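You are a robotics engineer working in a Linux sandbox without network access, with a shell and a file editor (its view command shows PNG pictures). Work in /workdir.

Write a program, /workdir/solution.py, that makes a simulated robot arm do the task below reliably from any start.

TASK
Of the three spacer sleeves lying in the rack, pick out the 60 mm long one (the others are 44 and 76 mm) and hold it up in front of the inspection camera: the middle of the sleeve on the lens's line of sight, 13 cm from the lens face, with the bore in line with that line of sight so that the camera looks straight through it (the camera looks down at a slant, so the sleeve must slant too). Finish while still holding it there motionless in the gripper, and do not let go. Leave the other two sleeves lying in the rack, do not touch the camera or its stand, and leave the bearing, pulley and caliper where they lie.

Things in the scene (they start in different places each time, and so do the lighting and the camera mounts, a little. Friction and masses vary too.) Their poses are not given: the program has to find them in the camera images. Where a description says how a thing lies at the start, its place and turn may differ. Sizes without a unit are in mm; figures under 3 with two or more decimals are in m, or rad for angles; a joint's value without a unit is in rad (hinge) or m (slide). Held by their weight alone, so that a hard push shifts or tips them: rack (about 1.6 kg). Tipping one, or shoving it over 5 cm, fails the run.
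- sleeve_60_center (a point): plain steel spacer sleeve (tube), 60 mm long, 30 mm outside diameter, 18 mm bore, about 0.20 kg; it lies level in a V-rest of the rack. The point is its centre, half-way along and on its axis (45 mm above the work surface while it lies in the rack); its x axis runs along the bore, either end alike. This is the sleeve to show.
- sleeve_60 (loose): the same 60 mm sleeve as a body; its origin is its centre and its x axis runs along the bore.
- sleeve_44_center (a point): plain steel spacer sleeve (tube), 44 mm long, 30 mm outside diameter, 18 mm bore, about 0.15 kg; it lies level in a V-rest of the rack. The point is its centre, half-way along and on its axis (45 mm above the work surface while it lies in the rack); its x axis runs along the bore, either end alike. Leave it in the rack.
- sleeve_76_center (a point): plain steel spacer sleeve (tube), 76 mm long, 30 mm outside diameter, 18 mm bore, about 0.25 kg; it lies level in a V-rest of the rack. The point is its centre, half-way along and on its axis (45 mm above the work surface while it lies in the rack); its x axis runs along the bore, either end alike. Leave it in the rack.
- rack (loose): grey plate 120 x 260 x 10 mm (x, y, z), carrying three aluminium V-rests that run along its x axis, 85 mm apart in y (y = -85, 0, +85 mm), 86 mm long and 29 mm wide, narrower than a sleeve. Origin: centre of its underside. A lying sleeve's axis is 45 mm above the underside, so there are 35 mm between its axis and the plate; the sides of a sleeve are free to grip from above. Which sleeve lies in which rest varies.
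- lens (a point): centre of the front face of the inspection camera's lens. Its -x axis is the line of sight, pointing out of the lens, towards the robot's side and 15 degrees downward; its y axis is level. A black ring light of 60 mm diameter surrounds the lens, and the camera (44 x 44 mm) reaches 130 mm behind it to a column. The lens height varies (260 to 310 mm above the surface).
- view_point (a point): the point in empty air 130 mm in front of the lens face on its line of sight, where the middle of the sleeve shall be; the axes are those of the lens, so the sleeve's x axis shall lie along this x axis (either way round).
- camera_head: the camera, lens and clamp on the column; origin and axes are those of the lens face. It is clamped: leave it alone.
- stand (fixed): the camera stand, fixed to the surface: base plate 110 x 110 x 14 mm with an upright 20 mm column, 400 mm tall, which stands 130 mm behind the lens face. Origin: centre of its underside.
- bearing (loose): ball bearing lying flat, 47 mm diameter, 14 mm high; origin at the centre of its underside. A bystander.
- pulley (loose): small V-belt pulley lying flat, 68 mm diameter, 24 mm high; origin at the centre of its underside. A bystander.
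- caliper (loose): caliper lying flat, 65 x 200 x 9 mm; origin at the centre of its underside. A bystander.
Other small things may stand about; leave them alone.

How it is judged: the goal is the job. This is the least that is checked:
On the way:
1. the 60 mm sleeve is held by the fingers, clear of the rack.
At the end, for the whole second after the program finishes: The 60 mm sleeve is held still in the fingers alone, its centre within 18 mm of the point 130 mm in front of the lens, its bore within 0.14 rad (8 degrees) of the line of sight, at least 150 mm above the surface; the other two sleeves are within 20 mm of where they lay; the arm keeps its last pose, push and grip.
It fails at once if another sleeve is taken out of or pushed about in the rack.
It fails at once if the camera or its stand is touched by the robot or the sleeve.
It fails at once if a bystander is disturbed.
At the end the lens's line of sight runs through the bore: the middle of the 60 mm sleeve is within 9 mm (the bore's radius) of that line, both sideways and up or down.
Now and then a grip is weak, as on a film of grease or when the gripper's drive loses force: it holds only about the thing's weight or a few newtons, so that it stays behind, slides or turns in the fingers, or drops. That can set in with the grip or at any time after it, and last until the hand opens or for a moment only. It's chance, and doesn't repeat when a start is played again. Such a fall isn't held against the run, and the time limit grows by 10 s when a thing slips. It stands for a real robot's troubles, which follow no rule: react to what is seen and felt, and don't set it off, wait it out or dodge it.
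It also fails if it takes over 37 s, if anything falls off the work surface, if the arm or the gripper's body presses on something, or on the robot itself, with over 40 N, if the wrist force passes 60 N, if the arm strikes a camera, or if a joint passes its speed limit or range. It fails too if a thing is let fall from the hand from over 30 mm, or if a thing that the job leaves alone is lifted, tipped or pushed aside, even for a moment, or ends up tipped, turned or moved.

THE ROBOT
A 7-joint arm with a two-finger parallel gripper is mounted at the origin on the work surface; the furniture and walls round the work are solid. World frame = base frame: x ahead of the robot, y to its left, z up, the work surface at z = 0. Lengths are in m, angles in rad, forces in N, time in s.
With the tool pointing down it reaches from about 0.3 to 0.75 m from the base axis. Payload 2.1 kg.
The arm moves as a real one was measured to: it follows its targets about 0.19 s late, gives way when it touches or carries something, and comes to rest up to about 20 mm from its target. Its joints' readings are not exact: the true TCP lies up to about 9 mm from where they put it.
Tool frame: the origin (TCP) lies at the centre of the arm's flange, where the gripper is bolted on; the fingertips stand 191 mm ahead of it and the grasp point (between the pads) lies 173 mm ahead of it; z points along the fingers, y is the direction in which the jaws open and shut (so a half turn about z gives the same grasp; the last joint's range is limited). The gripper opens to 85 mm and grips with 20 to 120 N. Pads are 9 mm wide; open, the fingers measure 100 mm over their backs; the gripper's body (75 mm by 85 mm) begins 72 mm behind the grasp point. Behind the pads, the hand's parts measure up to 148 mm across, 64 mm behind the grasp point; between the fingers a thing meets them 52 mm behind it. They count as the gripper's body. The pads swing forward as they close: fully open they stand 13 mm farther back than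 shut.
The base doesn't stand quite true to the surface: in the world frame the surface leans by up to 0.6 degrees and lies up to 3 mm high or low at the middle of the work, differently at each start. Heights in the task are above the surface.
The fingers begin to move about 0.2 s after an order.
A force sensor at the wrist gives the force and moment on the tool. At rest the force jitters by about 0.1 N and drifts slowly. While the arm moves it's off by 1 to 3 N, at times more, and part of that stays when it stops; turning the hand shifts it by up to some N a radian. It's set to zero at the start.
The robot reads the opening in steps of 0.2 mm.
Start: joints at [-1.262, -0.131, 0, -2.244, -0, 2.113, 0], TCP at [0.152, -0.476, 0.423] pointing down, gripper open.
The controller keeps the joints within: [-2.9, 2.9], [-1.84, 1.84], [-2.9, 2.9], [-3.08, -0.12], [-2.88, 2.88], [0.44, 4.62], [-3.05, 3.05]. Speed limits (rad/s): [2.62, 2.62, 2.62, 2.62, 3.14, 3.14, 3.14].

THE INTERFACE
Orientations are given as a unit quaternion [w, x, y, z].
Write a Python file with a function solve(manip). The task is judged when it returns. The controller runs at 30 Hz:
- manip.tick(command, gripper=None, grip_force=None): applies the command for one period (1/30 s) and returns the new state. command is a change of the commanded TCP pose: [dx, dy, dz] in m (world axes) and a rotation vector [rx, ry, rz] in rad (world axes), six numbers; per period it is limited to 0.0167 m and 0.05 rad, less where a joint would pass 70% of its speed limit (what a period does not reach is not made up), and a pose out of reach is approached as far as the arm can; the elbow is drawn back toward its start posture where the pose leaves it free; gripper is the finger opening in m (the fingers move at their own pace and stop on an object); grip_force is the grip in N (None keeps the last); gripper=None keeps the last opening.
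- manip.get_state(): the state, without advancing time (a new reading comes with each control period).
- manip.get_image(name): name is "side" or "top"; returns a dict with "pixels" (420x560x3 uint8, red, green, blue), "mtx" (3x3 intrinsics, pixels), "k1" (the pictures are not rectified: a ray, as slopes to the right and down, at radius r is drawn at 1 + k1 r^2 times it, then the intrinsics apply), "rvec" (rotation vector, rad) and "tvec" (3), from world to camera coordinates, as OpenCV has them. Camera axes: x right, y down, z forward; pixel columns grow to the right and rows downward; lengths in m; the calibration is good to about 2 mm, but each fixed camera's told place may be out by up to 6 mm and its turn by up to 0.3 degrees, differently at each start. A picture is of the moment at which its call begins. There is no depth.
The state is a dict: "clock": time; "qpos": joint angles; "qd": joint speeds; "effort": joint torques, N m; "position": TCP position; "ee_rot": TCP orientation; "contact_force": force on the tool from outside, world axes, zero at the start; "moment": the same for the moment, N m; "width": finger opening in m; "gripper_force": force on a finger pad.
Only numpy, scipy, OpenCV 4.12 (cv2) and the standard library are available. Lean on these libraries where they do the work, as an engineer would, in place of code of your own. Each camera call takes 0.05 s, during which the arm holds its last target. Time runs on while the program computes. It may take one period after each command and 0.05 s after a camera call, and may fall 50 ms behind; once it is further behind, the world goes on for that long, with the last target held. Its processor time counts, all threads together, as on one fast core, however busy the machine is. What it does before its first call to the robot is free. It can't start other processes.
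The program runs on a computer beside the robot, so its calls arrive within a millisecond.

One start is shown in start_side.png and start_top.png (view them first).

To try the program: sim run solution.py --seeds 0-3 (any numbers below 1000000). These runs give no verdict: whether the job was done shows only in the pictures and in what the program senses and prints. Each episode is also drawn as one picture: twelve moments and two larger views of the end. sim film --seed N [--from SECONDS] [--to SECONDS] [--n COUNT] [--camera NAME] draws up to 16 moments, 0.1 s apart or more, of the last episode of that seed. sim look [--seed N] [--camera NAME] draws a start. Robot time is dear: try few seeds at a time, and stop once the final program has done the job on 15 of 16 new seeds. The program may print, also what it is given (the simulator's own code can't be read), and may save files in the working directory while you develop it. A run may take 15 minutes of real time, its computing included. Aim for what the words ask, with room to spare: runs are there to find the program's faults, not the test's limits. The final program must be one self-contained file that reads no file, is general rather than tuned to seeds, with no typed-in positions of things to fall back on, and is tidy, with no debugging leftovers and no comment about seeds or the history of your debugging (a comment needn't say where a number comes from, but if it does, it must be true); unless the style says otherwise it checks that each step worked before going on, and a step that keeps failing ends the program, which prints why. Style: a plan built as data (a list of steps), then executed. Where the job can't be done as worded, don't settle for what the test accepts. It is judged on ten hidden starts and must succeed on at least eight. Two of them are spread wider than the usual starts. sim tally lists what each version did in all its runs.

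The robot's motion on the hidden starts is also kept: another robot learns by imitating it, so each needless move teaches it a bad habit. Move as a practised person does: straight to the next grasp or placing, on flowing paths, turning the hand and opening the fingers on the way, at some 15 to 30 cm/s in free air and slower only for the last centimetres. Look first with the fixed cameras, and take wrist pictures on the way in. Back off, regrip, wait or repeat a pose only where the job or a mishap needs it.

View /workdir/start_side.png

View /workdir/start_top.png

```bash
cd /workdir; ls -la; sim --help; sim run --help; sim look --help; sim film --help; python -V; nproc
```

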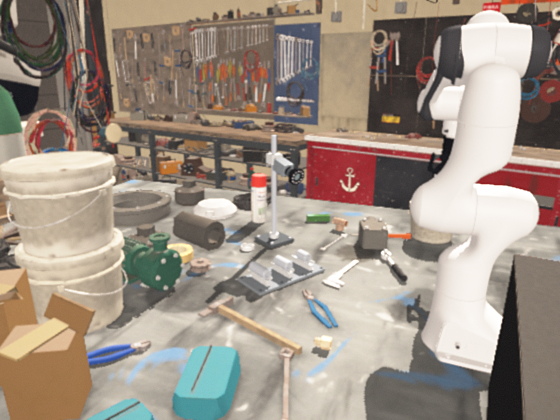

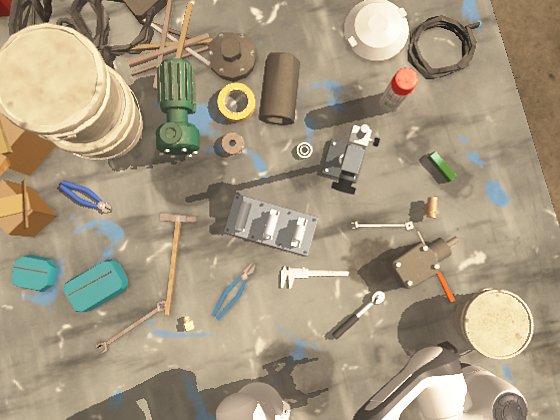

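```text
total 748
drwxr-xr-x  3 agent agent   4096 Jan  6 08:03 .
drwxr-xr-x 23 root  root    4096 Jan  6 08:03 ..
drwxr-xr-x  2 agent agent   4096 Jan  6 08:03 pics
-rw-r--r--  1 agent agent 370594 Jan  1  1970 start_side.png
-rw-r--r--  1 agent agent 378967 Jan  1  1970 start_top.png
usage: sim [-h] {run,look,film,tally} ...

positional arguments:
  {run,look,film,tally}

options:
  -h, --help            show this help message and exit
usage: sim run [-h] [--seeds SEEDS] [--film] program

positional arguments:
  program

options:
  -h, --help     show this help message and exit
  --seeds SEEDS
  --film
usage: sim look [-h] [--seed SEED] [--camera CAMERA]

options:
  -h, --help       show this help message and exit
  --seed SEED
  --camera CAMERA
usage: sim film [-h] [--seed SEED] [--from START] [--to STOP] [--n N]
                [--camera CAMERA]

options:
  -h, --help       show this help message and exit
  --seed SEED
  --from START
  --to STOP
  --n N
  --camera CAMERA
Python 3.13.15
4
```

```bash
cd /workdir; mkdir -p data; cat > cap.py <<'E'
import numpy as np, pickle, time, os
def solve(manip):
    s=manip.get_state()
    d={n:manip.get_image(n) for n in ("side","top")}
    d['top2']=manip.get_image('top'); d['state']=s
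    f='data/cap_%d.pkl'%time.time_ns()
    pickle.dump(d,open(f,'wb'))
    print(f,s)
    for n in ('side','top'): print({k:v for k,v in d[n].items() if k!='pixels'})
E
sim run cap.py --seeds 0-3; ls data pics; sim look --seed 1
```

```text
seed 0: ran (1.45 s)
  peaks (forces smoothed over 0.04 s; joint_speed as a share of its limit): {'wrist_N': 0.05, 'joint_speed': 0.0}
  printed:
    data/cap_1799222631092048822.pkl {'clock': 0.0, 'qpos': array([-1.26203054e+00, -1.28412668e-01,  5.86311987e-05, -2.24486080e+00,
           -2.52198193e-07,  2.11258391e+00,  5.76844072e-05]), 'qd': array([-0.00087981, -0.00083325, -0.00078646, -0.00060408,  0.00036899,
            0.00172349,  0.00034578]), 'effort': array([-4.32551483e-02, -2.67761286e+01, -1.62796717e-01,  2.35493278e+01,
            6.84847957e-01,  2.51257016e+00, -1.56733709e-02]), 'position': array([ 0.15196802, -0.47633997,  0.42083146]), 'ee_rot': array([-0.00113667,  0.80742762, -0.58996348, -0.00156238]), 'contact_force': array([0., 0., 0.]), 'moment': array([-0.00192328, -0.00124405, -0.00289292]), 'gripper_force': 0.0, 'width': 0.085466}
    {'mtx': array([[426.63926179,   0.        , 279.87858339],
           [  0.        , 426.63926179, 205.44109144],
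           [  0.        ,   0.        ,   1.        ]]), 'k1': -0.039624473175513986, 'rvec': array([ 0.66389155, -2.17697547,  1.5846418 ]), 'tvec': array([0.41078699, 0.29687033, 1.00643457])}
    {'mtx': array([[511.97564152,   0.        , 285.79000573],
           [  0.        , 511.97564152, 210.08193152],
           [  0.        ,   0.        ,   1.        ]]), 'k1': 0.012407176276439698, 'rvec': array([ 2.17113784, -2.1657635 ,  0.10386614]), 'tvec': array([-0.07224882,  0.60028674,  1.45010217])}
seed 1: ran (1.45 s)
  peaks (forces smoothed over 0.04 s; joint_speed as a share of its limit): {'wrist_N': 0.04, 'joint_speed': 0.0}
  printed:
    data/cap_1799222631425502496.pkl {'clock': 0.0, 'qpos': array([-1.26198677e+00, -1.28389802e-01, -3.05505812e-06, -2.24490392e+00,
            1.03181761e-05,  2.11268167e+00, -1.54835956e-05]), 'qd': array([-6.95419053e-04, -9.17512713e-05,  1.03092358e-03,  6.64150588e-04,
            5.00400904e-04,  5.23531099e-04,  2.65906559e-04]), 'effort': array([ 2.12990266e-01, -2.68591323e+01,  1.26299246e-01,  2.35274929e+01,
            6.92750405e-01,  2.50677223e+00, -1.58741152e-02]), 'position': array([ 0.15196023, -0.47634489,  0.42080881]), 'ee_rot': array([-0.00113421,  0.80744248, -0.5899432 , -0.00154451]), 'contact_force': array([0., 0., 0.]), 'moment': array([ 0.00285476, -0.00653157,  0.00193243]), 'gripper_force': 0.0, 'width': 0.085466}
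    {'mtx': array([[426.63926179,   0.        , 279.87858339],
           [  0.        , 426.63926179, 205.44109144],
           [  0.        ,   0.        ,   1.        ]]), 'k1': -0.039624473175513986, 'rvec': array([ 0.67022159, -2.2133375 ,  1.58322916]), 'tvec': array([0.40859286, 0.299775  , 1.02293273])}
    {'mtx': array([[511.97564152,   0.        , 285.79000573],
           [  0.        , 511.97564152, 210.08193152],
           [  0.        ,   0.        ,   1.        ]]), 'k1': 0.012407176276439698, 'rvec': array([ 2.16954899, -2.21122475,  0.08047318]), 'tvec': array([-0.078022  ,  0.56569135,  1.46086097])}
seed 2: ran (1.45 s)
  peaks (forces smoothed over 0.04 s; joint_speed as a share of its limit): {'wrist_N': 0.06, 'joint_speed': 0.0}
  printed:
    data/cap_1799222629881710592.pkl {'clock': 0.0, 'qpos': array([-1.26194359e+00, -1.28374746e-01,  3.06966537e-05, -2.24486294e+00,
           -3.01688093e-05,  2.11271200e+00,  9.33453837e-06]), 'qd': array([ 0.00062199,  0.00012989,  0.00026834, -0.00061737,  0.00024496,
            0.00056278, -0.00017374]), 'effort': array([-1.03616791e-01, -2.67564996e+01, -2.35275759e-01,  2.35549075e+01,
            6.85367000e-01,  2.51452459e+00, -2.10743191e-02]), 'position': array([ 0.15199966, -0.47634728,  0.42082274]), 'ee_rot': array([-0.0011018 ,  0.80746399, -0.58991384, -0.00153335]), 'contact_force': array([0., 0., 0.]), 'moment': array([ 0.00071896,  0.00375087, -0.00204287]), 'gripper_force': 0.0, 'width': 0.085466}
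    {'mtx': array([[426.63926179,   0.        , 279.87858339],
           [  0.        , 426.63926179, 205.44109144],
           [  0.        ,   0.        ,   1.        ]]), 'k1': -0.039624473175513986, 'rvec': array([ 0.66416616, -2.17695827,  1.56271705]), 'tvec': array([0.44313654, 0.30151671, 0.99603139])}
    {'mtx': array([[511.97564152,   0.        , 285.79000573],
           [  0.        , 511.97564152, 210.08193152],
           [  0.        ,   0.        ,   1.        ]]), 'k1': 0.012407176276439698, 'rvec': array([ 2.13302465, -2.19788537,  0.09431705]), 'tvec': array([-0.06499643,  0.58617046,  1.47370524])}
seed 3: ran (1.45 s)
  peaks (forces smoothed over 0.04 s; joint_speed as a share of its limit): {'wrist_N': 0.05, 'joint_speed': 0.0}
  printed:
    data/cap_1799222631423867923.pkl {'clock': 0.0, 'qpos': array([-1.26197959e+00, -1.28404808e-01, -1.08320298e-05, -2.24488207e+00,
            6.00747534e-05,  2.11266467e+00,  2.08522218e-05]), 'qd': array([ 6.30458478e-05,  5.06704666e-04, -2.47215633e-04, -2.54416727e-04,
           -3.71590872e-04, -6.08587670e-04,  5.09986366e-04]), 'effort': array([-2.66753828e-01, -2.69208210e+01, -4.19123512e-01,  2.34978397e+01,
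            6.79192745e-01,  2.50401473e+00, -1.42348880e-02]), 'position': array([ 0.15196271, -0.47634622,  0.42082485]), 'ee_rot': array([-0.00114591,  0.80742403, -0.58996848, -0.00152366]), 'contact_force': array([0., 0., 0.]), 'moment': array([-0.00189997, -0.0026413 , -0.00403901]), 'gripper_force': 0.0, 'width': 0.085466}
    {'mtx': array([[426.63926179,   0.        , 279.87858339],
           [  0.        , 426.63926179, 205.44109144],
           [  0.        ,   0.        ,   1.        ]]), 'k1': -0.039624473175513986, 'rvec': array([ 0.73367927, -2.16810741,  1.58657925]), 'tvec': array([0.41185902, 0.30748397, 1.00280043])}
    {'mtx': array([[511.97564152,   0.        , 285.79000573],
           [  0.        , 511.97564152, 210.08193152],
           [  0.        ,   0.        ,   1.        ]]), 'k1': 0.012407176276439698, 'rvec': array([ 2.1571901 , -2.18485052,  0.0941787 ]), 'tvec': array([-0.07588085,  0.5787551 ,  1.46851057])}
4 run
data:
cap_1799222629881710592.pkl
cap_1799222631092048822.pkl
cap_1799222631423867923.pkl
cap_1799222631425502496.pkl

pics:
picture: /workdir/pics/look_1.png
```

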